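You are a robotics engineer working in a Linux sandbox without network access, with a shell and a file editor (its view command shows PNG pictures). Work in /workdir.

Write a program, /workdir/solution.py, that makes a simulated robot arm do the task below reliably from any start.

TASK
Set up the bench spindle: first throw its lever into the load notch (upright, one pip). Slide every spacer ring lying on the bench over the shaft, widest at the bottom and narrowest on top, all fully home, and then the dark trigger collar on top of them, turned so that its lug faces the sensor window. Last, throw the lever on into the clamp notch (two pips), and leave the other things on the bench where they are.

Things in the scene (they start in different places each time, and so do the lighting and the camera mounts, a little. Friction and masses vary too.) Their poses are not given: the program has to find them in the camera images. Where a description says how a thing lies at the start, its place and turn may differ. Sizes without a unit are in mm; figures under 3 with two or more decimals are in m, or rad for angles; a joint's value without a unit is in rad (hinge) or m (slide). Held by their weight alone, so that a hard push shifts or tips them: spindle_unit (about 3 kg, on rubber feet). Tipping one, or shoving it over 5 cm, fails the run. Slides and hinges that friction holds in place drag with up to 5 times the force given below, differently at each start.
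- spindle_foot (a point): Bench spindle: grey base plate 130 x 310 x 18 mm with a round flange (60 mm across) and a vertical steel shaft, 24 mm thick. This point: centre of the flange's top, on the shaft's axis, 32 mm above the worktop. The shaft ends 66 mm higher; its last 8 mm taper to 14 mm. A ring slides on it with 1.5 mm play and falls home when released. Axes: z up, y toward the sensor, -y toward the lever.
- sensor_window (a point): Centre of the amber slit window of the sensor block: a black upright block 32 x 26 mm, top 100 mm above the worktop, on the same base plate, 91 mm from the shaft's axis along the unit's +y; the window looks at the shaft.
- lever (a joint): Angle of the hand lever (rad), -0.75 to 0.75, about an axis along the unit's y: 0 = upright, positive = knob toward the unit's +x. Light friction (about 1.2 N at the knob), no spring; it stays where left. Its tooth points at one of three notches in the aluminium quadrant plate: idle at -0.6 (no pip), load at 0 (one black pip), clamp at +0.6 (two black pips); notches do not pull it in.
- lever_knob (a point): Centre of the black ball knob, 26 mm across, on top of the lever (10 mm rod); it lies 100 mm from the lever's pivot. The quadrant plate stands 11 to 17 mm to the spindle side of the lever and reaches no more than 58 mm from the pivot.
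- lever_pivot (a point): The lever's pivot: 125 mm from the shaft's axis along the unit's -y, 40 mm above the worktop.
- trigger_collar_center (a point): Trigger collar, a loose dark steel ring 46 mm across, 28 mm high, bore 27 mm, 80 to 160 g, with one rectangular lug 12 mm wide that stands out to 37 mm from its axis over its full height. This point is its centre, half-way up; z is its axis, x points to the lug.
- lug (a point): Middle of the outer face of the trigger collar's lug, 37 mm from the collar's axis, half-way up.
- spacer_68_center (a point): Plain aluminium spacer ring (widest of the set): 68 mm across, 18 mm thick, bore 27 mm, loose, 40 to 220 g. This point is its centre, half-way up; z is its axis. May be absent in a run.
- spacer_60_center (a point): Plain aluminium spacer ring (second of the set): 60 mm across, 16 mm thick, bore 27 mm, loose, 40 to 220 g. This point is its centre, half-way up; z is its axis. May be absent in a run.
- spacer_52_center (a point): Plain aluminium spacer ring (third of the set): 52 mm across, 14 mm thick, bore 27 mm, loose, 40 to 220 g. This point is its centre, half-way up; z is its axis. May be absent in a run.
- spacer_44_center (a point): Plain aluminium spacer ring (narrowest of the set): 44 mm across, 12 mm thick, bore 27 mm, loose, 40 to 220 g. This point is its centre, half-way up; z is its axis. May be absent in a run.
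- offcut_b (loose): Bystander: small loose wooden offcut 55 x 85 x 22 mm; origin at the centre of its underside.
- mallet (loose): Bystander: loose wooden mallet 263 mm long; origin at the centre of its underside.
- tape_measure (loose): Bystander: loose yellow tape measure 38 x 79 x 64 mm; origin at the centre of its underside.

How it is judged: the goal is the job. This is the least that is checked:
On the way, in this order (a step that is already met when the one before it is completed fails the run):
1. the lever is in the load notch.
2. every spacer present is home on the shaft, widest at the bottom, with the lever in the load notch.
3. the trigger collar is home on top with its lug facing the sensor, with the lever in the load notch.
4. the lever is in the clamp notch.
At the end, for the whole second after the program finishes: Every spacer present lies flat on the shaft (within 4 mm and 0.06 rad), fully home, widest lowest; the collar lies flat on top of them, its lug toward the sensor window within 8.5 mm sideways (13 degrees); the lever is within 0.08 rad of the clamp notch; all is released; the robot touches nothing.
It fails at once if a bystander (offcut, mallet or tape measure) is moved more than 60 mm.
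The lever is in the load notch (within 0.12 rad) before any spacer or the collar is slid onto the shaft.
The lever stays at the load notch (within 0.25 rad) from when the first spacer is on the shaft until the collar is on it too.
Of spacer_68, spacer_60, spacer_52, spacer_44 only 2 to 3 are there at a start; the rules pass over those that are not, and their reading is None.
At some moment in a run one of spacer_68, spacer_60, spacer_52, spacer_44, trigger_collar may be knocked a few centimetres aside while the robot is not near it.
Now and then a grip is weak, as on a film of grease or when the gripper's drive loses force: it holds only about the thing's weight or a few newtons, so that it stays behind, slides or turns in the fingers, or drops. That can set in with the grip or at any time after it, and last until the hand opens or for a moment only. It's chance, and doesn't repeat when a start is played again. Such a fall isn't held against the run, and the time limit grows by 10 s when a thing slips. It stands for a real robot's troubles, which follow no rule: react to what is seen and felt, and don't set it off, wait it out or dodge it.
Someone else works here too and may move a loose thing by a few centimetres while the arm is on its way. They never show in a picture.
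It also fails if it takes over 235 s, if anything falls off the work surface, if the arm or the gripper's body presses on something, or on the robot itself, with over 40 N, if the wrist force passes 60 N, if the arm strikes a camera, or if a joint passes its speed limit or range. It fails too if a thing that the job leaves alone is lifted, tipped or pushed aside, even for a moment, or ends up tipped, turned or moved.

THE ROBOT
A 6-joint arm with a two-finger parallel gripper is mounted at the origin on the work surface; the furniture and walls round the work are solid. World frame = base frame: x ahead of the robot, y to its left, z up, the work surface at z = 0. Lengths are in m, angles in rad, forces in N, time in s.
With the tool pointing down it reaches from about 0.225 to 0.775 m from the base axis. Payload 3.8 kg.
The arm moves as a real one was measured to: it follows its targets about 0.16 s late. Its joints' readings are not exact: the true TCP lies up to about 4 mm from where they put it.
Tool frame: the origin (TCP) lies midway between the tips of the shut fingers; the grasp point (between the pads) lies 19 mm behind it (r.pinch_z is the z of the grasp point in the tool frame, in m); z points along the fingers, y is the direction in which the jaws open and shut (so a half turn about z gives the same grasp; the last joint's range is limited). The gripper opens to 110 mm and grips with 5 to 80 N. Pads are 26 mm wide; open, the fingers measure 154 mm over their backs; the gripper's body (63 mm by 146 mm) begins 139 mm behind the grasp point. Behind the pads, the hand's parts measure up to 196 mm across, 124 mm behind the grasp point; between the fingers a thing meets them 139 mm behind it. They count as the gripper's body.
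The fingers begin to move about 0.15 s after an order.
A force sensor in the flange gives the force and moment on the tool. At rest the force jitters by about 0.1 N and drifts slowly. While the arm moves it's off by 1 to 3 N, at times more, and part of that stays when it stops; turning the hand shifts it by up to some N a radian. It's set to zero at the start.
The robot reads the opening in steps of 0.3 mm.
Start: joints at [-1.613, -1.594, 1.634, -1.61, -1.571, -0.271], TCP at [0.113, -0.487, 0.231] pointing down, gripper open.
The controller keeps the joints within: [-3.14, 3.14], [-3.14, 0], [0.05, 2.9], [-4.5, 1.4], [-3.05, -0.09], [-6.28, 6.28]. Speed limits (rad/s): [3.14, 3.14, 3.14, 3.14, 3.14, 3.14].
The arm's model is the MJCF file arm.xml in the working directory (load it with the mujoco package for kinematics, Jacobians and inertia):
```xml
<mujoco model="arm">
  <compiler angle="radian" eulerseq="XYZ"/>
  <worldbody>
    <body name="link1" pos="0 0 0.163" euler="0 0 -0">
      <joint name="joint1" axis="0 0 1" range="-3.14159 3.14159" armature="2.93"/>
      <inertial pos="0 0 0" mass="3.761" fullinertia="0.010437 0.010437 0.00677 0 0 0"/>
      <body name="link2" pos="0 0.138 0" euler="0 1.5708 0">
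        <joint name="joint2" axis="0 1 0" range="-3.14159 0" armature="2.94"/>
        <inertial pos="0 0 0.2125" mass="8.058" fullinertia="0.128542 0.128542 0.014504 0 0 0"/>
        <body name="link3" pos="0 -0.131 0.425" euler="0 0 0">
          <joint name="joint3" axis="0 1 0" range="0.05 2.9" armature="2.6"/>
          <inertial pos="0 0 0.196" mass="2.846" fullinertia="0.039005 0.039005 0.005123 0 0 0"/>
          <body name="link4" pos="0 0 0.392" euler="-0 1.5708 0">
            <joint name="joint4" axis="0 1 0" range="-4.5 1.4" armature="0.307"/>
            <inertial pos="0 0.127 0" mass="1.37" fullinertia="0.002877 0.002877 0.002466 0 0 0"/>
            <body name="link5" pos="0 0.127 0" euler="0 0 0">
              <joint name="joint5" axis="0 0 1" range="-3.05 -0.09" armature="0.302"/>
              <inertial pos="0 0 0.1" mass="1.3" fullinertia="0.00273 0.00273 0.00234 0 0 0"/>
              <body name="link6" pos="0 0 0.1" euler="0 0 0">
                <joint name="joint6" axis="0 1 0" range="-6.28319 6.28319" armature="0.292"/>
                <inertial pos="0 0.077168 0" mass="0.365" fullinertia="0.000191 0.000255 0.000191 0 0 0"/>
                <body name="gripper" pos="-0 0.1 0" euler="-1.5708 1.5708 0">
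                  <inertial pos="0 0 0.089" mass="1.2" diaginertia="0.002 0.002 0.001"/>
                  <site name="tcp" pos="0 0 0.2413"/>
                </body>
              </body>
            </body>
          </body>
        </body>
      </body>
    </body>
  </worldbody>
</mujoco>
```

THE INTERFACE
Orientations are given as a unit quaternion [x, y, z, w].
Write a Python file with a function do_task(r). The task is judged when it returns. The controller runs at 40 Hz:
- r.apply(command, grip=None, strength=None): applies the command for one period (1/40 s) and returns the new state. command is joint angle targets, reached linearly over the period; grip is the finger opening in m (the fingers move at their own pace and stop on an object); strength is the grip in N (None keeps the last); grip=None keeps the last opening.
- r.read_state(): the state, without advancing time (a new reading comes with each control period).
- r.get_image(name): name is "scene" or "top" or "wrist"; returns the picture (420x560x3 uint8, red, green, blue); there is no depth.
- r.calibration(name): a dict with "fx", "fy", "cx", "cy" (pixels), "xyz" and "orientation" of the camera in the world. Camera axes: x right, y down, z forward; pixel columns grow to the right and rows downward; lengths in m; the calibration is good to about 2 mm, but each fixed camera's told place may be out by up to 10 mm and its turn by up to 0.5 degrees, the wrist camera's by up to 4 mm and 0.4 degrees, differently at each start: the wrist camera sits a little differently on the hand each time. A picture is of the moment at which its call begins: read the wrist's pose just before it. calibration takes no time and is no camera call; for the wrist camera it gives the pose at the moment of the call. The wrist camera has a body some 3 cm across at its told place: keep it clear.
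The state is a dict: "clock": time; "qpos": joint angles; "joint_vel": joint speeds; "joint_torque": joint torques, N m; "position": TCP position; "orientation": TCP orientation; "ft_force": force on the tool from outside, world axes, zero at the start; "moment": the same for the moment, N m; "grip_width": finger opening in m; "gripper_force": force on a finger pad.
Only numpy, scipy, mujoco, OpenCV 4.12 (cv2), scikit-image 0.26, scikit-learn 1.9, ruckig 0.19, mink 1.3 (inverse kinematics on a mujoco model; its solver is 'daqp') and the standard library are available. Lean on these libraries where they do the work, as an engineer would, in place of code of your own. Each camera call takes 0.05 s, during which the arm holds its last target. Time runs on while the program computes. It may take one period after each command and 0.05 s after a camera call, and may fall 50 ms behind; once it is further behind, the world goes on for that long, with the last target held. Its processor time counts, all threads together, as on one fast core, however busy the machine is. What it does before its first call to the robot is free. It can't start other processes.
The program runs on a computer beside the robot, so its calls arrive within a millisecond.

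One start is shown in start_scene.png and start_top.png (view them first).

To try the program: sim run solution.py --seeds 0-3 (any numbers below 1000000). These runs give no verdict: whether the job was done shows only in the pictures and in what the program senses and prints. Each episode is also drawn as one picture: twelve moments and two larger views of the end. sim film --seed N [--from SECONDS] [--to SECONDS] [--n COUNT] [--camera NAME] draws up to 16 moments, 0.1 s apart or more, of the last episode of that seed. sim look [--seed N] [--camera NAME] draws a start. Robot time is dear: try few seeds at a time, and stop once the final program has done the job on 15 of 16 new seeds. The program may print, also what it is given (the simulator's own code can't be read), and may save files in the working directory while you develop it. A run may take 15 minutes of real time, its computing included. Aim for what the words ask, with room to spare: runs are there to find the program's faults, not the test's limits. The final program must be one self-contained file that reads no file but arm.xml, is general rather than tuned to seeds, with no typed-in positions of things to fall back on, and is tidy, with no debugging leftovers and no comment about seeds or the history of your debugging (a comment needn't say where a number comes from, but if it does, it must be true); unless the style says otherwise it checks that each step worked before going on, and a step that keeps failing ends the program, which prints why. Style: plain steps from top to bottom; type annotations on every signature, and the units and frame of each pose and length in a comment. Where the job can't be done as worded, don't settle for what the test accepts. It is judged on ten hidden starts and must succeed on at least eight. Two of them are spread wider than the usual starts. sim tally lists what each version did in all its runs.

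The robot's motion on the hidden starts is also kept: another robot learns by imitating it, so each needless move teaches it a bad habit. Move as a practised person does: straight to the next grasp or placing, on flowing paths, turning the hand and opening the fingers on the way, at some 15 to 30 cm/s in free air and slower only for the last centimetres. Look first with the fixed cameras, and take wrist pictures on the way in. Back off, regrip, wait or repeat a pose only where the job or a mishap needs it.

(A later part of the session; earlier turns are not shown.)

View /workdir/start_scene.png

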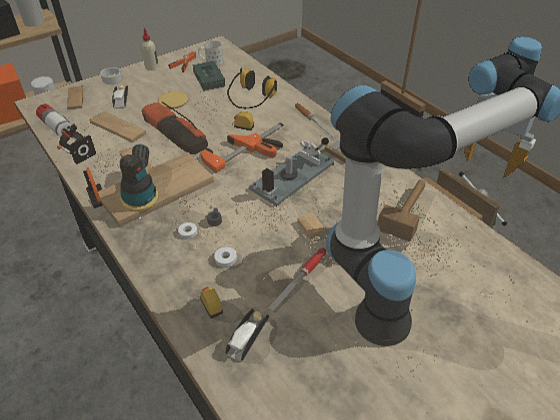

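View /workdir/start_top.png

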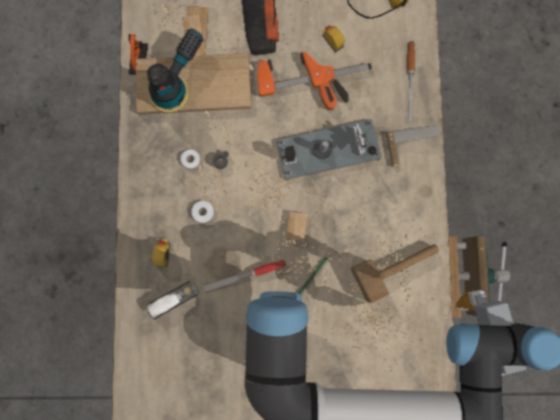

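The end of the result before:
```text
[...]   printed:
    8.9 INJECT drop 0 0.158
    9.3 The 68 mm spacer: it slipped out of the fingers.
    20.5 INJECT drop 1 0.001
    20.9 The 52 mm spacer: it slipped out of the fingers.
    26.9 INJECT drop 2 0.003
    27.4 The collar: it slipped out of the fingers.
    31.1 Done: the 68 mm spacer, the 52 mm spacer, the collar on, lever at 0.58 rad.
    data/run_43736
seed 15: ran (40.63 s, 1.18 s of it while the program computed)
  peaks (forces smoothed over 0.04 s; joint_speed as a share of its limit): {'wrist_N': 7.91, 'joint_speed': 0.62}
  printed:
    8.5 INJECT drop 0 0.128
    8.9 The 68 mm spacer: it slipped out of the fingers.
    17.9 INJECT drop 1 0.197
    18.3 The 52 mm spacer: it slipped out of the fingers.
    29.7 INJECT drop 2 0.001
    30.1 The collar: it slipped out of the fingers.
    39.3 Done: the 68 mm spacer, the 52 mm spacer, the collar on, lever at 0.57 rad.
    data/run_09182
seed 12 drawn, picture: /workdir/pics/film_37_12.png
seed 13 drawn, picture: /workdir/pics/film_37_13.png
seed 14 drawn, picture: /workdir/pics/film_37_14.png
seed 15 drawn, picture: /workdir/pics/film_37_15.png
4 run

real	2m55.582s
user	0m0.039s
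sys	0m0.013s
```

```bash
cd /workdir; for k in 76969 89152 43736 09182; do echo == $k; grep -E "INJECT|slipped|on_shaft|choose|Stopp|fit_ring.* 0\.(5[5-9]|[6-9].)$" data/run_$k.txt | grep -vE " 1[345].\.. "| awk '$1>8' | cut -c1-110; done; python3 dev/stall.py 76969 09182
```

```text
== 76969
9.90 INJECT drop 0 0.0
10.32 The 60 mm spacer: it slipped out of the fingers.
11.05 p9 see_on_shaft 0.0
11.05 p9 choose_grasp [ 444.   448.     4.5 1379. ]
12.90 p10 fit_ring the 52 mm spacer [443.1 439.2  14.    0.    0.    0. ] 0.94
12.97 p10 choose_grasp [ 443.1  439.2    4.5 1379. ]
13.78 p11 fit_ring the 52 mm spacer [443.4 439.3  14.    0.    0.   -0. ] 0.88
16.70 INJECT drop 1 0.002
17.12 The 52 mm spacer: it slipped out of the fingers.
17.80 p14 see_on_shaft 0.0
17.80 p14 choose_grasp [ 420.   342.     4.5 1382.2]
19.30 p15 fit_ring the 44 mm spacer [418.9 333.   12.    0.    0.    0. ] 0.89
19.38 p15 choose_grasp [ 418.9  333.     4.5 1382.2]
20.20 p16 fit_ring the 44 mm spacer [419.4 333.3  12.    0.    0.   -0. ] 0.84
21.65 INJECT drop 2 0.294
22.07 The 44 mm spacer: it slipped out of the fingers.
23.02 p18 fit_ring the 44 mm spacer [454.1 221.2  12.    0.    0.    0. ] 0.91
23.02 p18 choose_grasp [ 454.1  221.2    4.5 1382.2]
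23.48 p19 fit_ring the 44 mm spacer [454.2 221.3  12.    0.    0.    0. ] 0.92
23.55 p19 choose_grasp [ 454.2  221.3    4.5 1382.2]
24.43 p20 fit_ring the 44 mm spacer [454.2 221.7  12.    0.    0.   -0. ] 0.82
25.38 The 44 mm spacer: it slipped out of the fingers.
26.18 p21 fit_ring the 44 mm spacer [452.4 221.9  12.    0.    0.   -0. ] 0.88
26.18 p21 fit_ring the 44 mm spacer [562.7 185.5  30.   -0.    0.   -0. ] 0.82
26.18 p21 choose_grasp [ 452.4  221.9    4.5 1382.2]
26.25 p22 fit_ring the 44 mm spacer [452.4 222.   12.    0.    0.   -0. ] 0.90
26.32 p22 choose_grasp [ 452.4  222.     4.5 1382.2]
26.82 p23 fit_ring the 44 mm spacer [452.3 222.   12.    0.    0.   -0. ] 0.85
30.55 p26 choose_grasp [ 566.   196.     4.5 1047.2]
31.38 p27 fit_ring the collar [ 562.3  185.7   28.  1014.     0.     0. ] 0.73
31.45 p27 choose_grasp [ 562.3  185.7    4.5 1014. ]
32.17 p28 fit_ring the collar [ 563.   185.8   28.  1035.9    0.    -0. ] 0.67
33.70 INJECT drop 3 0.126
34.15 The collar: it slipped out of the fingers.
35.10 p31 fit_ring the collar [ 563.9  -18.3   49.4 3990.   351.6  -43.5] 0.59
35.10 p31 fit_ring the collar [ 563.7  -18.4   50.8 4076.5  315.2   59.4] 0.60
35.10 p31 fit_ring the collar [ 563.1  -18.9   54.4 4365.7  216.8  230.3] 0.60
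35.10 p31 fit_ring the collar [ 565.4  -11.1   39.8 4070.6 -181.1   65.7] 0.58
35.10 p31 fit_ring the collar [ 564.8  -11.8   42.  4616.7 -156.9   27.1] 0.59
35.10 p31 fit_ring the collar [ 562.9  -20.8   66.4 4646.9 -153.9  -45.4] 0.55
35.10 p31 fit_ring the collar [ 564.6  -11.5   40.9 4629.8 -172.2  -27.4] 0.60
35.10 p31 fit_ring the collar [ 563.1  -20.3   63.8 4025.2 -113.5 -220.6] 0.58
35.10 p31 fit_ring the collar [ 562.9  -18.2   51.2 4070.    38.2 -300.3] 0.55
35.10 p31 fit_ring the collar [ 563.   -19.5   59.9 4720.5  -54.4 -258.6] 0.57
35.10 p31 fit_ring the collar [ 563.2  -17.2   42.6 4009.3  225.4 -270.3] 0.56
35.10 p31 fit_ring the collar [ 563.5  -18.2   51.4 4025.1  227.  -180.7] 0.58
35.10 p31 fit_ring the collar [ 568.4  -16.2   42.2 3684.1  187.9  545.3] 0.56
35.10 p31 fit_ring the collar [ 565.9  -13.5   57.8 4026.6 -451.8  250. ] 0.56
35.10 p31 fit_ring the collar [ 563.2  -18.8   75.2 6325.6 -399.5  336.2] 0.55
35.10 p31 fit_ring the collar [ 563.   -14.5   62.5 4659.3 -507.1   10.1] 0.59
35.10 p31 fit_ring the collar [ 560.5  -20.9   87.8 4685.5 -514.    71.6] 0.62
35.10 p31 fit_ring the collar [ 561.1  -12.1   41.6 4068.8 -243.2 -496.1] 0.58
35.10 p31 fit_ring the collar [ 562.8  -20.3   63.8 4401.8 -113.8 -245.3] 0.55
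35.10 p31 fit_ring the collar [ 563.2  -17.3   41.8 4648.2  303.6 -229.3] 0.62
37.00 Stopped: the collar is not to be found.
== 89152
9.62 INJECT drop 0 0.158
10.05 The 60 mm spacer: it slipped out of the fingers.
10.25 p8 fit_ring the 60 mm spacer [480.8   2.4  16.   -0.   -0.   -0. ] 0.60
10.25 p8 fit_ring the 60 mm spacer [ 513.1 -119.5   34.     0.     0.    -0. ] 0.61
11.00 p9 fit_ring the 60 mm spacer [479.4   1.5  16.   -0.   -0.    0. ] 0.59
11.00 p9 fit_ring the 60 mm spacer [479.8  -3.5  34.    0.   -0.   -0. ] 0.85
11.00 p9 choose_grasp [479.8  -3.5  22.5 122.9]
11.82 p10 fit_ring the 60 mm spacer [480.3  -2.6  34.    0.    0.   -0. ] 0.83
11.90 p10 choose_grasp [480.3  -2.6  22.5 384.7]
12.25 p11 fit_ring the 60 mm spacer [480.9  -2.4  34.    0.   -0.   -0. ] 0.80
16.45 p14 choose_grasp [688.  214.    4.5 731.8]
17.85 p15 fit_ring the 44 mm spacer [ 678.1  206.1   12.  4450.6    0.    -0. ] 0.93
17.93 p15 choose_grasp [ 678.1  206.1    4.5 1430. ]
19.30 p16 fit_ring the 44 mm spacer [ 678.5  205.8   12.  4450.6    0.    -0. ] 0.87
21.80 INJECT drop 1 0.002
22.23 The 44 mm spacer: it slipped out of the fingers.
22.88 p19 see_on_shaft 0.0
22.88 p19 choose_grasp [ 514.   280.     4.5 1483.5]
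24.40 p20 fit_ring the collar [ 501.7  271.9   28.  4675.8    0.     0. ] 0.78
24.48 p20 choose_grasp [ 501.7  271.9    4.5 1134.2]
25.52 p21 fit_ring the collar [ 502.6  272.    28.  4672.9    0.    -0. ] 0.74
27.18 INJECT drop 2 0.297
27.60 The collar: it slipped out of the fingers.
31.16 Stopped: the collar is not to be found.
== 43736
8.93 INJECT drop 0 0.158
9.35 The 68 mm spacer: it slipped out of the fingers.
9.55 p8 fit_ring the 68 mm spacer [529.1  91.6  18.    0.   -0.   -0. ] 0.80
9.55 p8 choose_grasp [ 529.1   91.6    4.5 2315.2]
10.20 p9 fit_ring the 68 mm spacer [529.5  91.8  18.    0.   -0.   -0. ] 0.86
10.28 p9 choose_grasp [ 529.5   91.8    4.5 1791.6]
11.50 p10 fit_ring the 68 mm spacer [529.9  91.7  18.    0.   -0.   -0. ] 0.86
15.68 p13 choose_grasp [ 672.   210.     4.5 1790. ]
17.02 p14 fit_ring the 52 mm spacer [ 677.4  197.7   14.  1309.     0.    -0. ] 0.91
17.10 p14 choose_grasp [ 677.4  197.7    4.5 1790. ]
17.90 p15 fit_ring the 52 mm spacer [ 676.9  197.4   14.  1309.     0.    -0. ] 0.82
20.48 INJECT drop 1 0.001
20.90 The 52 mm spacer: it slipped out of the fingers.
21.62 p18 see_on_shaft 0.0
21.62 p18 choose_grasp [ 522.   310.     4.5 3054.3]
23.32 p19 fit_ring the collar [ 525.1  297.1   28.  6150.5    0.     0. ] 0.72
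23.40 p19 choose_grasp [ 525.1  297.1    4.5 3008.9]
24.12 p20 fit_ring the collar [ 525.5  296.2   28.  6164.7    0.     0. ] 0.75
26.95 INJECT drop 2 0.003
27.38 The collar: it slipped out of the fingers.
28.02 p23 see_on_shaft -0.00975469589277278
28.10 p24 see_on_shaft -0.00975469589277278
== 09182
8.50 INJECT drop 0 0.128
8.95 The 68 mm spacer: it slipped out of the fingers.
9.15 p8 fit_ring the 68 mm spacer [434.2  62.3  18.    0.   -0.   -0. ] 0.80
9.15 p8 choose_grasp [ 434.2   62.3    4.5 1300.6]
9.80 p9 fit_ring the 68 mm spacer [432.9  64.1  18.    0.    0.   -0. ] 0.74
9.88 p9 choose_grasp [ 432.9   64.1    4.5 1300.6]
10.70 p10 fit_ring the 68 mm spacer [434.1  63.   18.    0.    0.   -0. ] 0.83
12.20 p11 fit_ring the 68 mm spacer [469.3  38.  129.3   0.3  33.7  -7.9] 0.75
17.88 INJECT drop 1 0.197
18.30 The 52 mm spacer: it slipped out of the fingers.
19.25 p18 fit_ring the 52 mm spacer [469.9  89.4  14.    0.    0.    0. ] 0.92
19.25 p18 choose_grasp [ 469.9   89.4    4.5 1562.4]
19.68 p19 fit_ring the 52 mm spacer [469.1  89.6  14.    0.    0.    0. ] 0.81
19.75 p19 choose_grasp [ 469.1   89.6    4.5 1562.4]
20.60 p20 fit_ring the 52 mm spacer [470.1  88.2  14.    0.    0.    0. ] 0.75
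22.05 p21 fit_ring the 52 mm spacer [494.   60.2 122.  -59.6  31.8 -12.5] 0.76
24.18 p23 choose_grasp [ 596.   384.     4.5 2530.7]
25.93 p25 fit_ring the collar [ 597.2  376.    28.  5678.1    0.     0. ] 0.62
26.00 p25 choose_grasp [ 597.2  376.     4.5 2536.5]
26.73 p26 fit_ring the collar [ 597.5  373.9   28.  5662.1    0.     0. ] 0.68
29.68 INJECT drop 2 0.001
30.10 The collar: it slipped out of the fingers.
30.82 p29 see_on_shaft None
31.57 p30 fit_ring the collar [ 566.8  -54.3   62.3 1262.4  400.2 -102.1] 0.56
31.57 p30 fit_ring the collar [568.3 -60.1  36.7 925.7 171.6 224.8] 0.55
31.57 p30 fit_ring the collar [ 571.5  -49.8   59.4 1347.3 -132.4  373.9] 0.59
31.57 p30 fit_ring the collar [ 570.3  -44.2   76.  1259.4 -193.8   64.7] 0.66
31.57 p30 fit_ring the collar [ 570.2  -44.8   74.1 1272.7 -222.1   29.8] 0.68
31.57 p30 fit_ring the collar [ 570.3  -50.8   52.9 1315.5 -243.3   -5.9] 0.55
31.57 p30 fit_ring the collar [ 571.1  -47.5   62.9 1307.3 -331.4  283. ] 0.57
31.57 p30 fit_ring the collar [ 565.6  -46.7   58.9 1163.4 -451.6 -115.2] 0.55
31.57 p30 fit_ring the collar [ 559.1  -61.5   21.3 5829.3  672.4  -64.2] 0.56
31.57 p30 choose_grasp [ 569.8  -47.8   51.  4678.9]
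32.82 p31 fit_ring the collar [ 570.1  -42.1   82.3 1226.9 -189.7   50.7] 0.75
32.89 p31 choose_grasp [ 569.4  -44.8   59.1 4651.4]
33.29 p32 fit_ring the collar [ 571.3  -40.    85.1 1252.9 -308.4   66.5] 0.65
34.47 p33 fit_ring the collar [ 570.5  -42.   113.2 1237.2  -69.1   26.2] 0.58
34.54 p34 fit_ring the collar [ 570.7  -42.   126.5 1238.5  -70.5   25.6] 0.56
36.27 p36 see_on_shaft -0.04419962938834088
76969 [(0.0, 0.82), (35.1, 0.95)]
09182 [(0.0, 0.28), (31.6, 1.04)]
```

```bash
cd /workdir; grep -A1 "collar: it" data/run_89152.txt; python3 dev/show.py 76969:30,31,21 89152:8,22,23 09182:29z,30z 09182:36z
```

View /workdir/pics/t.png

```text
27.60 The collar: it slipped out of the fingers.
27.80 p22 fit_ring the collar [ 519.5  -26.7   28.  1263.2   -0.    -0. ] 0.46
```

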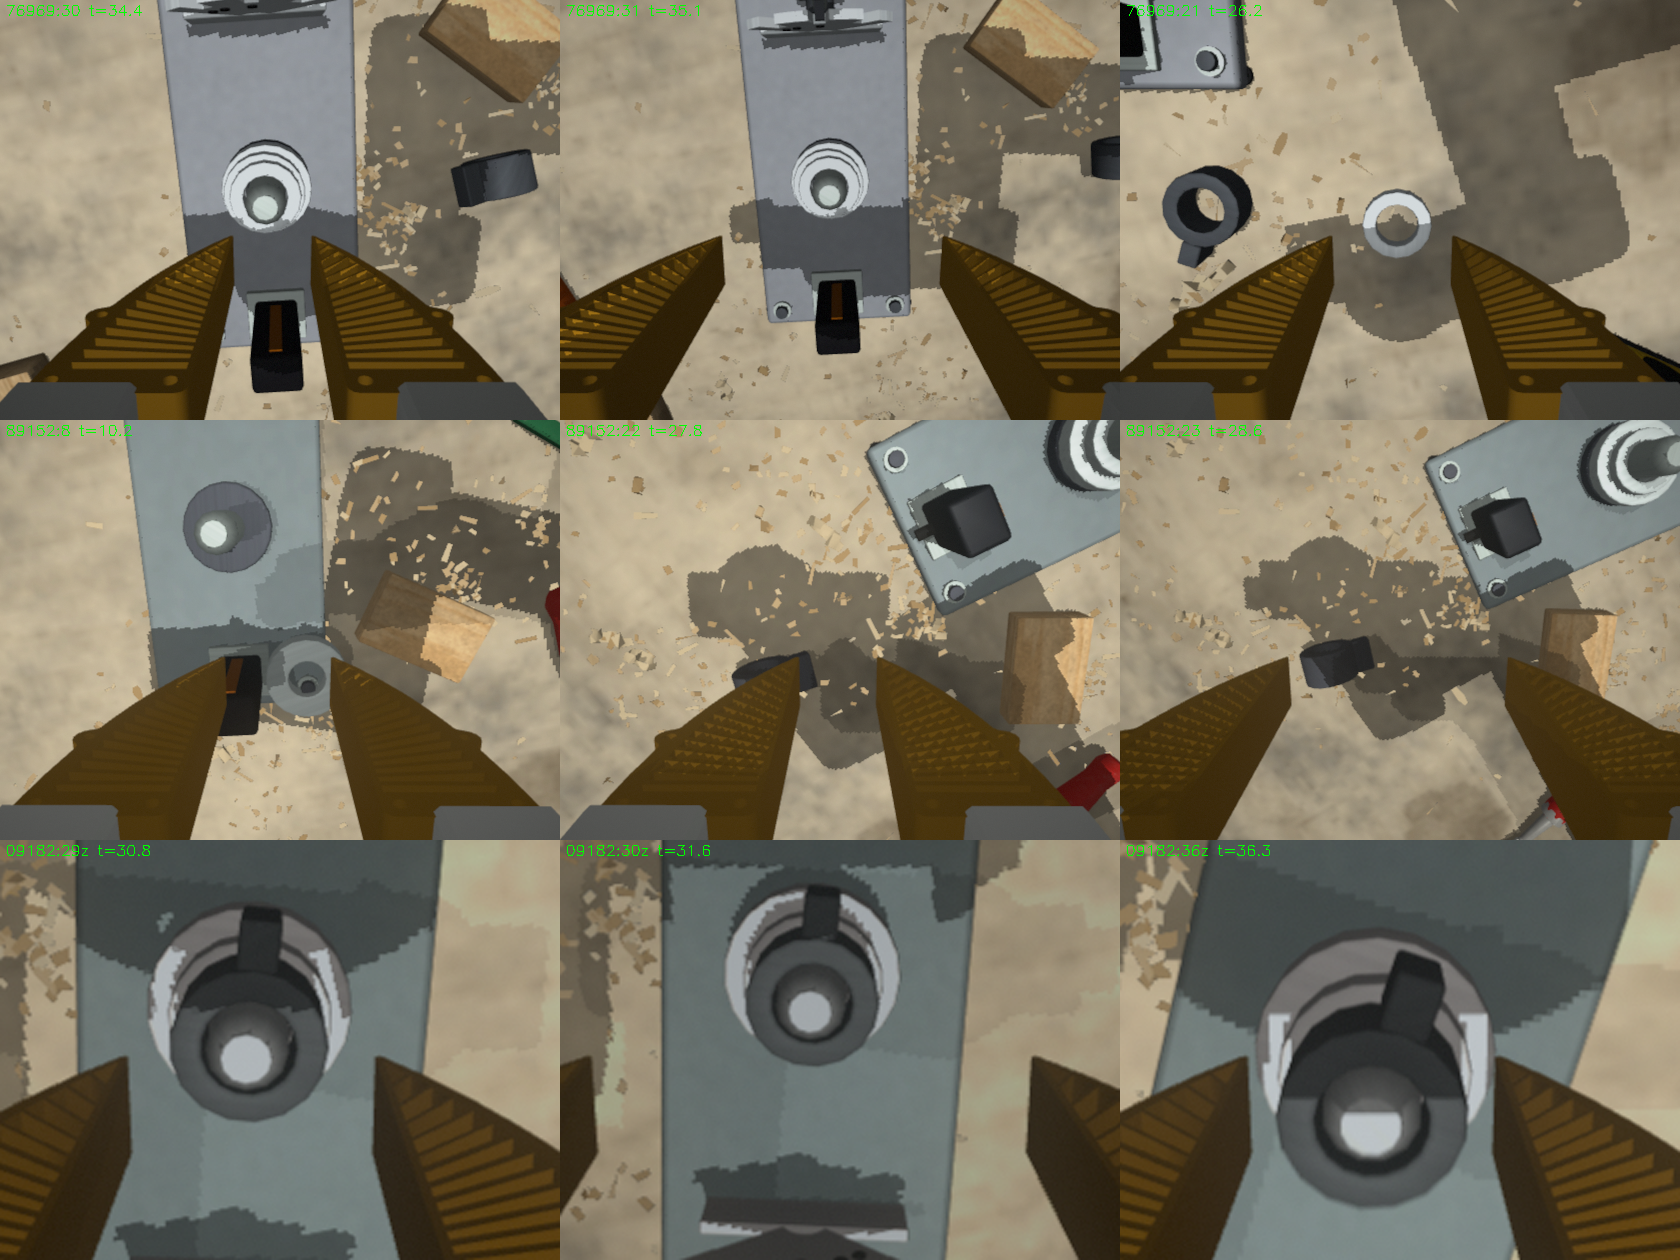

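```bash
cd /workdir; grep -c "def topple" solution.py; PYTHONPATH=dev python3 - <<'E'
from ed import *
rep('''    counts, levels = np.histogram(blue[::3, ::3], bins=80, range=(-3, 1))
    return blue - levels[counts.argmax():][:2].mean()
''','''    return over_worktop(blue)
''')
rep("def blueness_map(",'''def over_worktop(blue: Array) -> Array:
    """A layer of blueness less its commonest value, which is the worktop's."""
    counts, levels = np.histogram(blue[::3, ::3], bins=80, range=(-3, 1))
    return blue - levels[counts.argmax():][:2].mean()


def find_standing(view: View, ring: Ring, near: Array) -> Array | None:
    """Look for a ring standing on its rim on the worktop, within 0.3 m of `near` (x, y, world).

    Returns a level pose (world) at its centre, with y along its axis.
    """
    shape = ring.diameter / 2 * spokes(24)
    if ring.is_collar:  # it rolls until a corner of the lug meets the worktop
        droop = np.arcsin(ring.diameter / 2 / LUG_REACH) - LUG_HALF_WIDTH / LUG_REACH  # rad
        shape = np.vstack([shape, to_world(flat_pose(0, 0, 0, -droop), LUG_EDGES[:, :3])])
    body = np.vstack([shape[:, [0, 2, 1]] + [0, side * ring.thickness / 2, 0] for side in (-1, 1)])

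    def outline(pose: Array) -> Array:
        """The ring's outline (px) when it stands at this pose (world)."""
        return cv2.convexHull(view.project(to_world(pose, body)).astype(np.float32))

    def centroid(polygon: Array) -> Array:
        """The point (m, world) at the ring's mid height behind the middle of a polygon (px)."""
        moments = cv2.moments(polygon)
        ray = np.linalg.solve(view.projection, [moments["m10"], moments["m01"], moments["m00"]])
        return view.eye + ray * (ring.diameter / 2 - view.eye[2]) / ray[2]

    metal = cv2.medianBlur((over_worktop(view.layers[..., 1]) > METAL_BLUE).astype(np.uint8), 3)
    best, best_overlap = None, 0.78
    for contour in cv2.findContours(metal, cv2.RETR_LIST, cv2.CHAIN_APPROX_SIMPLE)[0]:
        blob = cv2.convexHull(contour).astype(np.float32)
        if cv2.contourArea(blob) < 30 or np.linalg.norm(centroid(blob)[:2] - near) > 0.3:
            continue
        for yaw in np.linspace(0, 2 * np.pi, 60, endpoint=False):
            pose = flat_pose(*centroid(blob), yaw)
            pose[:3] += centroid(blob) - centroid(outline(pose))
            model = outline(pose)
            shared = cv2.intersectConvexConvex(model, blob)[0]
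            overlap = shared / (cv2.contourArea(model) + cv2.contourArea(blob) - shared)
            if overlap > best_overlap:
                best, best_overlap = pose, overlap
    return best


def blueness_map(''')
between("    def clearance(","        if ring.pose[2] - ring.thickness >",'''    def clutter_without(self, ring: Ring) -> Array:
        """The map of things on the worktop, less this ring and the wood chips."""
        clutter = cv2.morphologyEx(self.clutter, cv2.MORPH_OPEN, np.ones((3, 3), np.uint8))
        centre = np.rint((ring.pose[:2] - MAP_CORNER) / MAP_CELL).astype(int)
        _, labels, stats, centroids = cv2.connectedComponentsWithStats(clutter)
        clutter &= ((np.linalg.norm(centroids - centre, axis=1) * MAP_CELL > 0.03)
                    & (stats[:, cv2.CC_STAT_AREA] * MAP_CELL ** 2 > 0.018 ** 2))[labels]
        extent = (LUG_REACH if ring.is_collar else ring.diameter / 2) + 0.008  # m
        return cv2.circle(clutter, centre, round(extent / MAP_CELL), 0, -1)

    def clearance(self, ring: Ring, points: Array) -> Array:
        """Distance (m) from points (x, y in m, world) to the nearest thing but this ring."""
        clutter = self.clutter_without(ring)
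''')
rep("> PLATE_TOP - 0.003:\n","> PLATE_TOP - 0.003:  # it lies on the base plate\n")
rep("    held[1] = 0.0  # the jaws centre it\n","    held[1] = 0.0  # the jaws centre it\n    bench.clutter = bench.clutter_without(ring)\n")
rep("    def update_clutter(",'''    def hide_others(self, view: View, ring: Ring) -> View:
        """Blank out of a picture what could be taken for this ring: the stack and its fellows."""
        posts = [(self.unit, FLANGE_RADIUS, self.seat), (self.unit, BORE_RADIUS, SHAFT_TOP)]
        posts += [(other.pose, BORE_RADIUS, other.thickness) for other in self.rings
                  if other is not ring and other not in self.stack]  # (pose, radius, height)
        for pose, radius, height in posts:
            if np.linalg.norm(pose[:2] - view.eye[:2]) < 0.5:
                view.hide(np.vstack([radius * spokes(16) + [*pose[:2], z] for z in (0.0, height)]))
        return view

    def update_clutter(''')
rep('''    fit = fit_edges(view, telling_edges, home, spread, (4, 3, 3))
    if ring.is_collar:  # its own rims are faint, dark on dark
''','''    fit = max((fit_edges(view, telling_edges, home + [*play, 0, 0, 0], spread, (3, 2))
               for play in 0.001 * spokes(3)), key=lambda fit: fit.support)
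    if ring.is_collar:  # its own rims are faint, dark on dark
''') if 0 else None
between("def recover(","def mount(",'''def topple(arm: Arm, bench: Bench, ring: Ring, standing: Array) -> None:
    """Lay flat a ring that stands on its rim at this pose (world), by pushing its top over."""
    def grazing(side: float, pushed: float, z: float) -> Array:
        """Hand pose at height z with a pad `pushed` (m) past the ring's face, going to `side`."""
        along_axis = side * (FULL_OPENING / 2 - ring.thickness / 2 + pushed)
        tcp = to_world(standing, np.array([0, along_axis, 0]))
        return np.array([*tcp[:2], z, arm.nearest_yaw(standing[3], np.pi)])

    arm.aim(grazing(0, 0.0, CARRY_Z))
    arm.run()
    view = bench.hide_others(arm.look(), ring)
    standing = find_standing(view, ring, standing[:2])
    if standing is None:
        return
    ring.pose = standing
    bench.update_clutter(view)
    lanes = np.array([[[0, side * y, 0] for y in (0.04, 0.06, 0.09, 0.12)] for side in (-1, 1)])
    room = np.minimum(bench.clearance(ring, to_world(standing, lanes)[..., :2]), 0.04).sum(axis=1)
    side = 1 if room[1] > room[0] else -1
    z = ring.diameter / 2 + 0.010
    arm.aim(grazing(side, -JAW_GAP, CARRY_Z))
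    arm.run(until_left=0.015)
    arm.aim_z(z, APPROACH_SPEED)
    if arm.run_until_touch() is None:
        # The finger rises with the face that it pushes, so that the ring tips instead of sliding.
        arm.aim(grazing(side, ring.thickness + 0.008, z + 0.45 * ring.thickness), THREADING_SPEED)
        arm.run_until_touch()


def search_from_top(arm: Arm, bench: Bench, ring: Ring) -> Array:
    """Clear the top camera's view and find a lost ring with it; returns x, y (m, world)."""
    lost_at, last_seen = arm.goal[:2], ring.pose
    arm.rise(SEARCH_Z)
    arm.aim(np.array([*knob_centre(bench.unit, LOAD_NOTCH)[:2], SEARCH_Z, arm.goal[3]]))
    arm.run()
    top = arm.look_from("top")
    bench.follow_rings(top)
    pose = find_standing(top, ring, lost_at) if ring.pose is last_seen else ring.pose
    if pose is None:
        raise StepFailed(f"{ring} is not to be found")
    return pose[:2]


def recover(arm: Arm, bench: Bench, ring: Ring) -> bool:
    """Find a ring again after a mishap. Returns whether it has ended up on its seat after all."""
    over_shaft = np.linalg.norm(arm.goal[:2] - bench.unit[:2]) < 0.02
    arm.release(ring.diameter)
    arm.wait(0.15)
    arm.rise(LOW_HOVER_Z if arm.pose[2] < 0.06 and not over_shaft else CARRY_Z)
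    view = arm.look()
    if over_shaft and see_on_shaft(view, bench, ring) is not None:
        return True
    if find_stray(bench.hide_others(view, ring), ring, arm.goal[:2], LEVEL):
        return False

    for _ in range(TRIES):
        arm.opening = FULL_OPENING  # for a wider view
        arm.rise(SEARCH_Z)
        view = bench.hide_others(arm.look(), ring)
        if find_stray(view, ring, arm.goal[:2], LEVEL):
            return False
        if (standing := find_standing(view, ring, arm.goal[:2])) is not None:
            topple(arm, bench, ring, standing)
        elif find_stray(view, ring, arm.goal[:2], LEANING):
            return False
        elif over_shaft and regrip_on_shaft(arm, bench, ring, 0.0):
            return True
        else:
            over_shaft = False
            arm.aim(np.array([*search_from_top(arm, bench, ring), SEARCH_Z, arm.goal[3]]))
    raise StepFailed(f"{ring} does not lie so that it can be gripped")


''')
rep('''        self.strokes.append(Stroke(''','''        if not REACH[0] < np.linalg.norm(goal[:2]) < REACH[1]:
            raise StepFailed(f"the place ({goal[0]:.2f}, {goal[1]:.2f}) m is out of reach")
        self.strokes.append(Stroke(''')
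rep("TURN_RADIUS = ","REACH = (0.21, 0.80)  # m from the base axis\nTURN_RADIUS = ")
save()
E
cat > dev/t4.py <<'E'
from rp import *
for k,ids in(('76969',(30,31,32,33)),('89152',(22,23,24))):
    L,P,C,e,B=load(f'data/run_{k}.pkl')
    for i in ids:
        if i<len(P):
            v=wv(P[i],e) if P[i][0]=='wrist' else View(*P[i][2:]);t=time.process_time();o=find_standing(v,B.rings[-1],P[ids[0]][1]['position'][:2]);print(k,i,P[i][0],o if o is None else o*1e3,time.process_time()-t)
fe=S.fit_edges;last=[]
def f2(*a):
    o=fe(*a);last[:]=[o];return o
S.fit_edges=f2
for f in sorted(glob.glob('data/run_*.pkl')):
    L,P,C,e,B=load(f)
    for n,i,o in C:
        if n=='fit_unit' and o is not None and i>1: B.unit=o
        if n=='see_held' and o is not None: r=min(B.rings,key=lambda r:abs(r.thickness-.0047-o[2]))
        if n in('looks_home','see_on_shaft'):
            v=wv(P[i],e);o=see_on_shaft(v,B,r);s=last[0];d=to_local(B.home(r),s.pose[:3])[:2]*1e3;neg=''
            if not r.is_collar: see_on_shaft(v,B,B.rings[B.rings.index(r)+1]);neg=f'neg {B.rings[B.rings.index(r)+1]} {last[0].support:.2f}'
            if r.is_collar or n=='see_on_shaft' or last[0].support>.3: print(f[9:14],i,r,o if o is None else round(o,2),round(s.support,2),d,neg)
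E
python3 dev/t4.py
```

```text
0
76969 30 wrist [ 405.2   15.2   23.  3036.9    0.     0. ] 0.0697338580000002
76969 31 wrist None 0.05938463000000027
76969 32 top None 0.03854785099999969
89152 22 wrist None 0.05407268899999984
89152 23 wrist [ 504.2  159.2   23.  4293.5    0.     0. ] 0.0708224409999989
89152 24 top None 0.0022202000000000055
09182 29 the collar None 0.3 [0.9 0.8] 
09182 36 the collar -0.04 0.76 [-1.4 -0.7] 
10919 19 the collar -0.0 0.5 [-0.1  0.2] 
10919 20 the collar -0.0 0.59 [-0.2  0.5] 
12260 24 the collar 0.02 0.78 [-0.4  0.2] 
16994 23 the collar 0.02 0.66 [ 0.8 -0.1] 
39513 27 the collar -0.02 0.7 [1.4 1.2] 
39979 9 the 68 mm spacer 0.0 0.77 [ 0.9 -0.1] neg the 60 mm spacer 0.36
39979 32 the collar -0.02 0.73 [0.1 0.3] 
43736 18 the 52 mm spacer 0.0 0.8 [1.5 0.5] neg the collar 0.32
43736 23 the collar -0.01 0.76 [-1.1  0.7] 
43736 24 the collar -0.01 0.72 [-1.   0.7] 
52146 9 the 68 mm spacer 0.0 0.84 [0.2 0.2] neg the 60 mm spacer 0.32
52146 24 the collar 0.02 0.77 [-0.6  0.4] 
53484 14 the 52 mm spacer 0.0 0.82 [1.3 0.3] neg the 44 mm spacer 0.46
53484 25 the collar -0.01 0.69 [ 1.5 -0.1] 
63070 13 the 60 mm spacer 0.0 0.74 [1.  0.1] neg the 52 mm spacer 0.33
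63070 25 the collar -0.01 0.7 [-0.9  0. ] 
65285 19 the collar -0.01 0.7 [-0.1  0.2] 
68429 24 the collar 0.05 0.63 [0.6 0.7] 
76969 9 the 60 mm spacer 0.0 0.64 [1.1 0.2] neg the 52 mm spacer 0.43
76969 14 the 52 mm spacer 0.0 0.93 [0.  1.1] neg the 44 mm spacer 0.33
81297 19 the collar -0.0 0.74 [-0.4  0.5] 
89152 19 the 44 mm spacer 0.0 0.83 [0.1 1.3] neg the collar 0.26
95389 26 the collar 0.04 0.7 [-0.   0.5]
```

```bash
cd /workdir; cat > dev/t5.py <<'E'
from rp import *
o=[]
L,P,C,e,B=load('data/run_09182.pkl');r=B.rings[-1]
for n,i,u in C:
    if n=='fit_unit' and u is not None and i>20: print(i,u*1e3)
    if n=='fit_unit' and u is not None and i<29: B.unit=u
for i in(29,32,36):
    v=wv(P[i],e);im=cv2.resize(P[i][3][150:310,200:360,::-1],None,fx=4,fy=4,interpolation=cv2.INTER_CUBIC);h=B.home(r)
    for p in v.project(to_world(h,r.visible_edges(to_local(h,v.eye))[:,:3])): cv2.circle(im,((p-[200,150])*4+2).astype(int),1,(0,255,0))
    o.append(im)
for k,i in(('76969',32),('89152',24)):
    im=load(f'data/run_{k}.pkl')[1][i][3];o.append(cv2.resize(im[100:260,170:330,::-1],None,fx=4,fy=4))
o.append(o[0]*0);cv2.imwrite('pics/t.png',np.vstack([np.hstack(o[:3]),np.hstack(o[3:])]))
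E
python3 dev/t5.py; python3 dev/log.py 09182 29.3 36 6
```

View /workdir/pics/t.png

```text
27 [ 569.7  -46.5    0.  -271.3    0.     0. ]
28 [ 571.7  -45.4    0.  -245.9    0.     0. ]
33 [ 570.9  -40.5    0.  -269.5    0.     0. ]
34 [ 570.7  -41.5    0.  -270.     0.     0. ]
37 [ 569.7  -43.3    0.  -272.7    0.     0. ]
38 [ 569.2  -43.7    0.  -272.3    0.     0. ]
39 [ 569.5  -41.2    0.  -271.7    0.     0. ]
29.32 [576.7  42.7 128. ] [-5.9 -2.6 -0.9] 42.8 20.0
29.48 [573.7   1.6 127.9] [-3.8 -6.2  0. ] 42.8 20.0
29.68 [570.4 -36.4 127.9] [-4.4 -6.9 -0.5] 42.8 20.0
29.82 [570.7 -44.1 127.5] [-4.8 -5.1  0.3] 42.8 20.0
29.98 [571.5 -45.1 122.3] [-4.3 -4.3  1. ] 50.3 0.0
30.12 [571.7 -45.2 112.8] [-3.7 -5.1  1.1] 34.2 0.0
30.27 [571.6 -45.2 105.8] [-3.9 -4.7  0.8] 33.2 0.0
30.43 [571.6 -45.2 104.5] [-4.1 -5.   1.2] 60.2 0.0
30.57 [571.5 -45.2 108.9] [-4.  -5.6 -0.1] 61.9 0.0
30.73 [571.7 -45.3 120. ] [-4.8 -4.8  1.5] 61.9 0.0
30.93 [571.8 -45.2 127.2] [-4.3 -5.4  0.9] 61.9 0.0
31.07 [571.6 -45.2 128.7] [-4.  -4.8 -0.4] 71.1 0.0
31.23 [571.5 -45.1 137.9] [-4.8 -4.8 -0.9] 107.3 0.0
31.38 [571.8 -45.2 157.5] [-3.2 -5.4  0. ] 109.9 0.0
31.52 [572.  -45.3 173.8] [-3.9 -5.3  1.6] 109.9 0.0
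32.69 [571.7 -45.2 180. ] [-4.5 -4.9  0.6] 109.9 0.0
32.89 [571.7 -45.5 174.1] [-4.3 -5.2  1. ] 109.9 0.0
33.04 [571.4 -46.1 157.6] [-3.8 -4.   2.1] 83.9 0.0
33.19 [570.4 -45.3 133. ] [-4.  -5.   0.9] 62.8 0.0
33.39 [569.6 -44.8 100.4] [-4.6 -4.8  0.9] 61.9 0.0
33.54 [569.9 -44.6  79.1] [-3.8 -5.8  1.1] 61.9 0.0
33.69 [570.1 -44.3  64.1] [-4.2 -6.1 -0.3] 61.9 0.0
33.84 [570.3 -44.3  59.9] [-4.4 -6.   0.2] 61.9 0.0
33.99 [570.4 -44.3  59.3] [-4.9 -5.6  3.3] 45.7 20.0
34.14 [570.4 -44.3  59.4] [-4.3 -6.1  1.2] 45.7 20.0
34.29 [570.  -44.2  64.3] [-3.9 -6.4 -2.5] 45.4 20.0
34.44 [570.2 -44.2  83.1] [-4.6 -5.9 -2.1] 45.4 20.0
34.69 [570.7 -44.8 119.1] [-4.4 -6.8 -0.7] 45.4 20.0
34.84 [570.7 -44.7 126.1] [-3.7 -6.5 -1.3] 45.4 20.0
34.99 [570.6 -44.  123.2] [-3.7 -4.9 -0.4] 45.4 20.0
35.14 [570.5 -43.9 114.3] [-4.2 -6.2 -0.2] 45.4 20.0
35.29 [570.5 -43.8 104.1] [-3.7 -6.  -0.7] 45.4 20.0
35.44 [570.6 -43.9  93.7] [-2.7 -6.2 -1. ] 45.4 20.0
35.59 [570.6 -44.   83.2] [-2.9 -5.9 -0.7] 45.4 20.0
35.74 [570.5 -44.   73.6] [-3.6 -7.8 -1.2] 45.4 20.0
35.94 [570.5 -44.1  69.3] [-4.  -7.2 -0.2] 48.7 3.2
```

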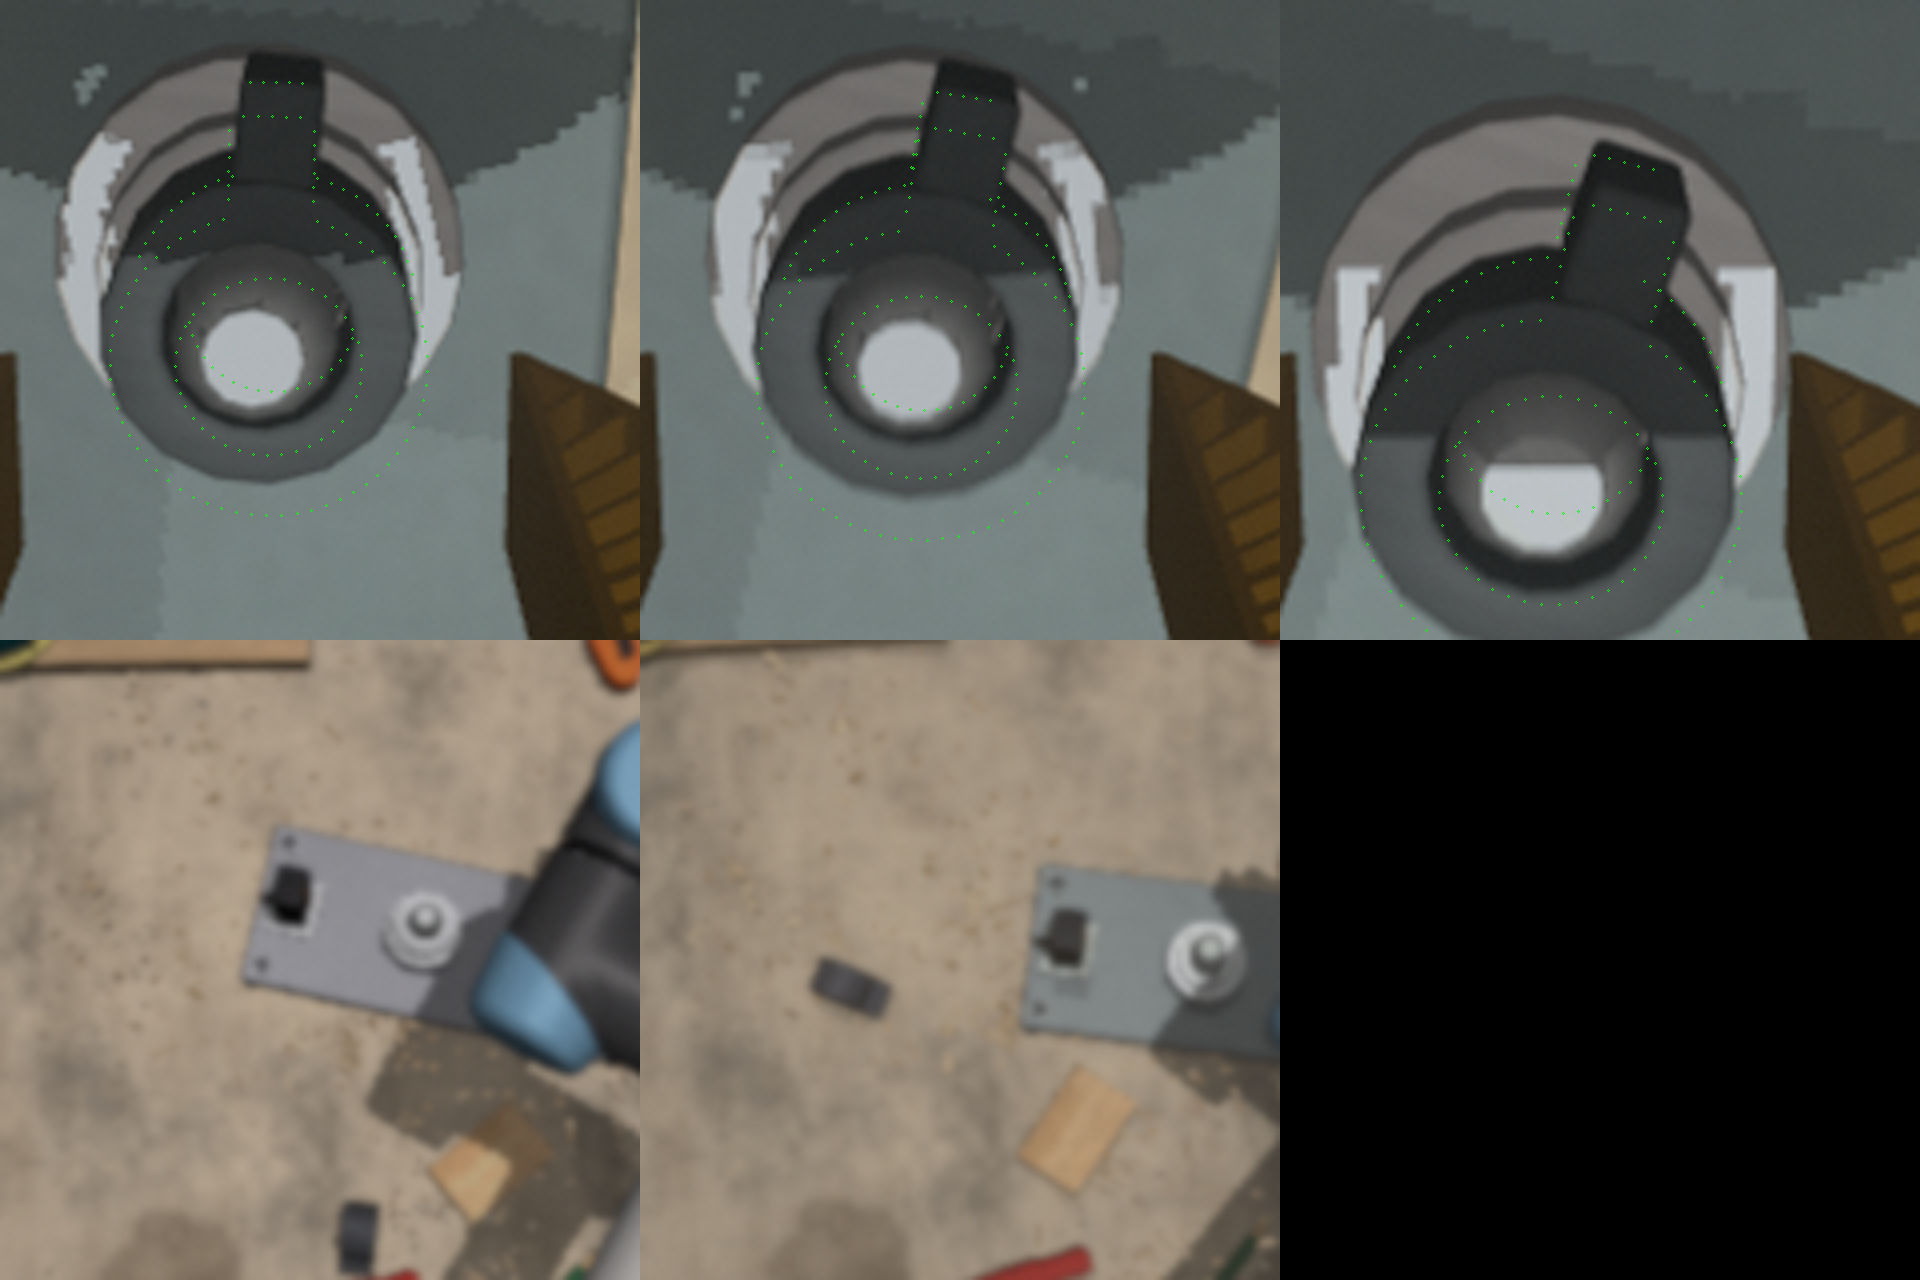

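```bash
cd /workdir; PYTHONPATH=dev python3 - <<'E'
from ed import *
between("def over_worktop","def find_standing",'''def blueness_map(view: View) -> tuple[Array, float]:
    """Blueness over the worktop's on the map grid (NaN out of view), and the worktop's own."""
    blue = view.plan(flat_pose(*(MAP_CORNER + MAP_SIZE / 2), 0.010), MAP_SIZE, MAP_CELL)[..., 1]
    counts, levels = np.histogram(blue[::3, ::3], bins=80, range=(-3, 1))
    worktop = levels[counts.argmax():][:2].mean()
    return blue - worktop, worktop


''')
between("def blueness_map(view: View) -> Array","def survey_unit","")
rep("(over_worktop(view.layers[..., 1]) > METAL_BLUE)","(view.layers[..., 1] > worktop + METAL_BLUE)")
rep("    metal = cv2.medianBlur((view","    _, worktop = blueness_map(view)\n    metal = cv2.medianBlur((view")
rep("(blueness_map(top) >","(blueness_map(top)[0] >");rep("nan_to_num(blueness_map(top))","nan_to_num(blueness_map(top)[0])");rep("blue = blueness_map(view)","blue, _ = blueness_map(view)")
save()
E
python3 dev/t4.py | head -6; grep unit data/run_09182.txt; cat > dev/t5.py <<'E'
from rp import *
o=[]
L,P,C,e,B=load('data/run_09182.pkl');print(e)
for n,i,u in C:
  if n=='fit_unit' and i in(22,27,28,34):
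    v=wv(P[i],e);im=cv2.resize(P[i][3][:360,60:500,::-1],None,fx=2,fy=2,interpolation=cv2.INTER_CUBIC)
    for p in v.project(to_world(u,np.vstack([silhouette(PLATE_EDGES,.018,to_local(u,v.eye)),SENSOR_EDGES,circle_edges(.007,.098,20)])[:,:3])): cv2.circle(im,((p-[60,0])*2+1).astype(int),1,(0,255,0))
    o.append(im)
cv2.imwrite('pics/t.png',np.vstack([np.hstack(o[:2]),np.hstack(o[2:])]))
E
python3 dev/t5.py
```

View /workdir/pics/t.png

```text
76969 30 wrist [ 405.2   15.2   23.  3036.9    0.     0. ] 0.08584515599999998
76969 31 wrist None 0.06900720600000021
76969 32 top None 0.10207661300000037
89152 22 wrist None 0.10474542999999992
89152 23 wrist [ 504.2  159.2   23.  4293.5    0.     0. ] 0.07972933699999984
89152 24 top None 0.03648656100000025
2.12 p2 fit_unit [ 576.4  -34.8 -273.8]
2.45 p3 fit_unit [ 574.3  -37.9 -276.1]
4.28 p4 fit_unit [ 571.   -39.  -270.2]
8.65 p7 fit_unit None
12.20 p11 fit_unit None
12.55 p12 fit_unit None
22.05 p21 fit_unit None
22.40 p22 fit_unit None
29.15 p27 fit_unit [ 569.7  -46.5 -271.3]
29.50 p28 fit_unit [ 571.7  -45.4 -245.9]
34.47 p33 fit_unit [ 570.9  -40.5 -269.5]
34.54 p34 fit_unit [ 570.7  -41.5 -270. ]
36.79 p37 fit_unit [ 569.7  -43.3 -272.7]
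37.12 p38 fit_unit [ 569.2  -43.7 -272.3]
39.02 p39 fit_unit [ 569.5  -41.2 -271.7]
[-0. -0.  0.]
Traceback (most recent call last):
  File "/workdir/dev/t5.py", line 7, in <module>
    for p in v.project(to_world(u,np.vstack([silhouette(PLATE_EDGES,.018,to_local(u,v.eye)),SENSOR_EDGES,circle_edges(.007,.098,20)])[:,:3])): cv2.circle(im,((p-[60,0])*2+1).astype(int),1,(0,255,0))
                                                                         ~~~~~~~~^^^^^^^^^
  File "/workdir/solution.py", line 105, in to_local
    return (points - pose[:3]) @ rotation(pose)
                     ~~~~^^^^
TypeError: 'NoneType' object is not subscriptable
```

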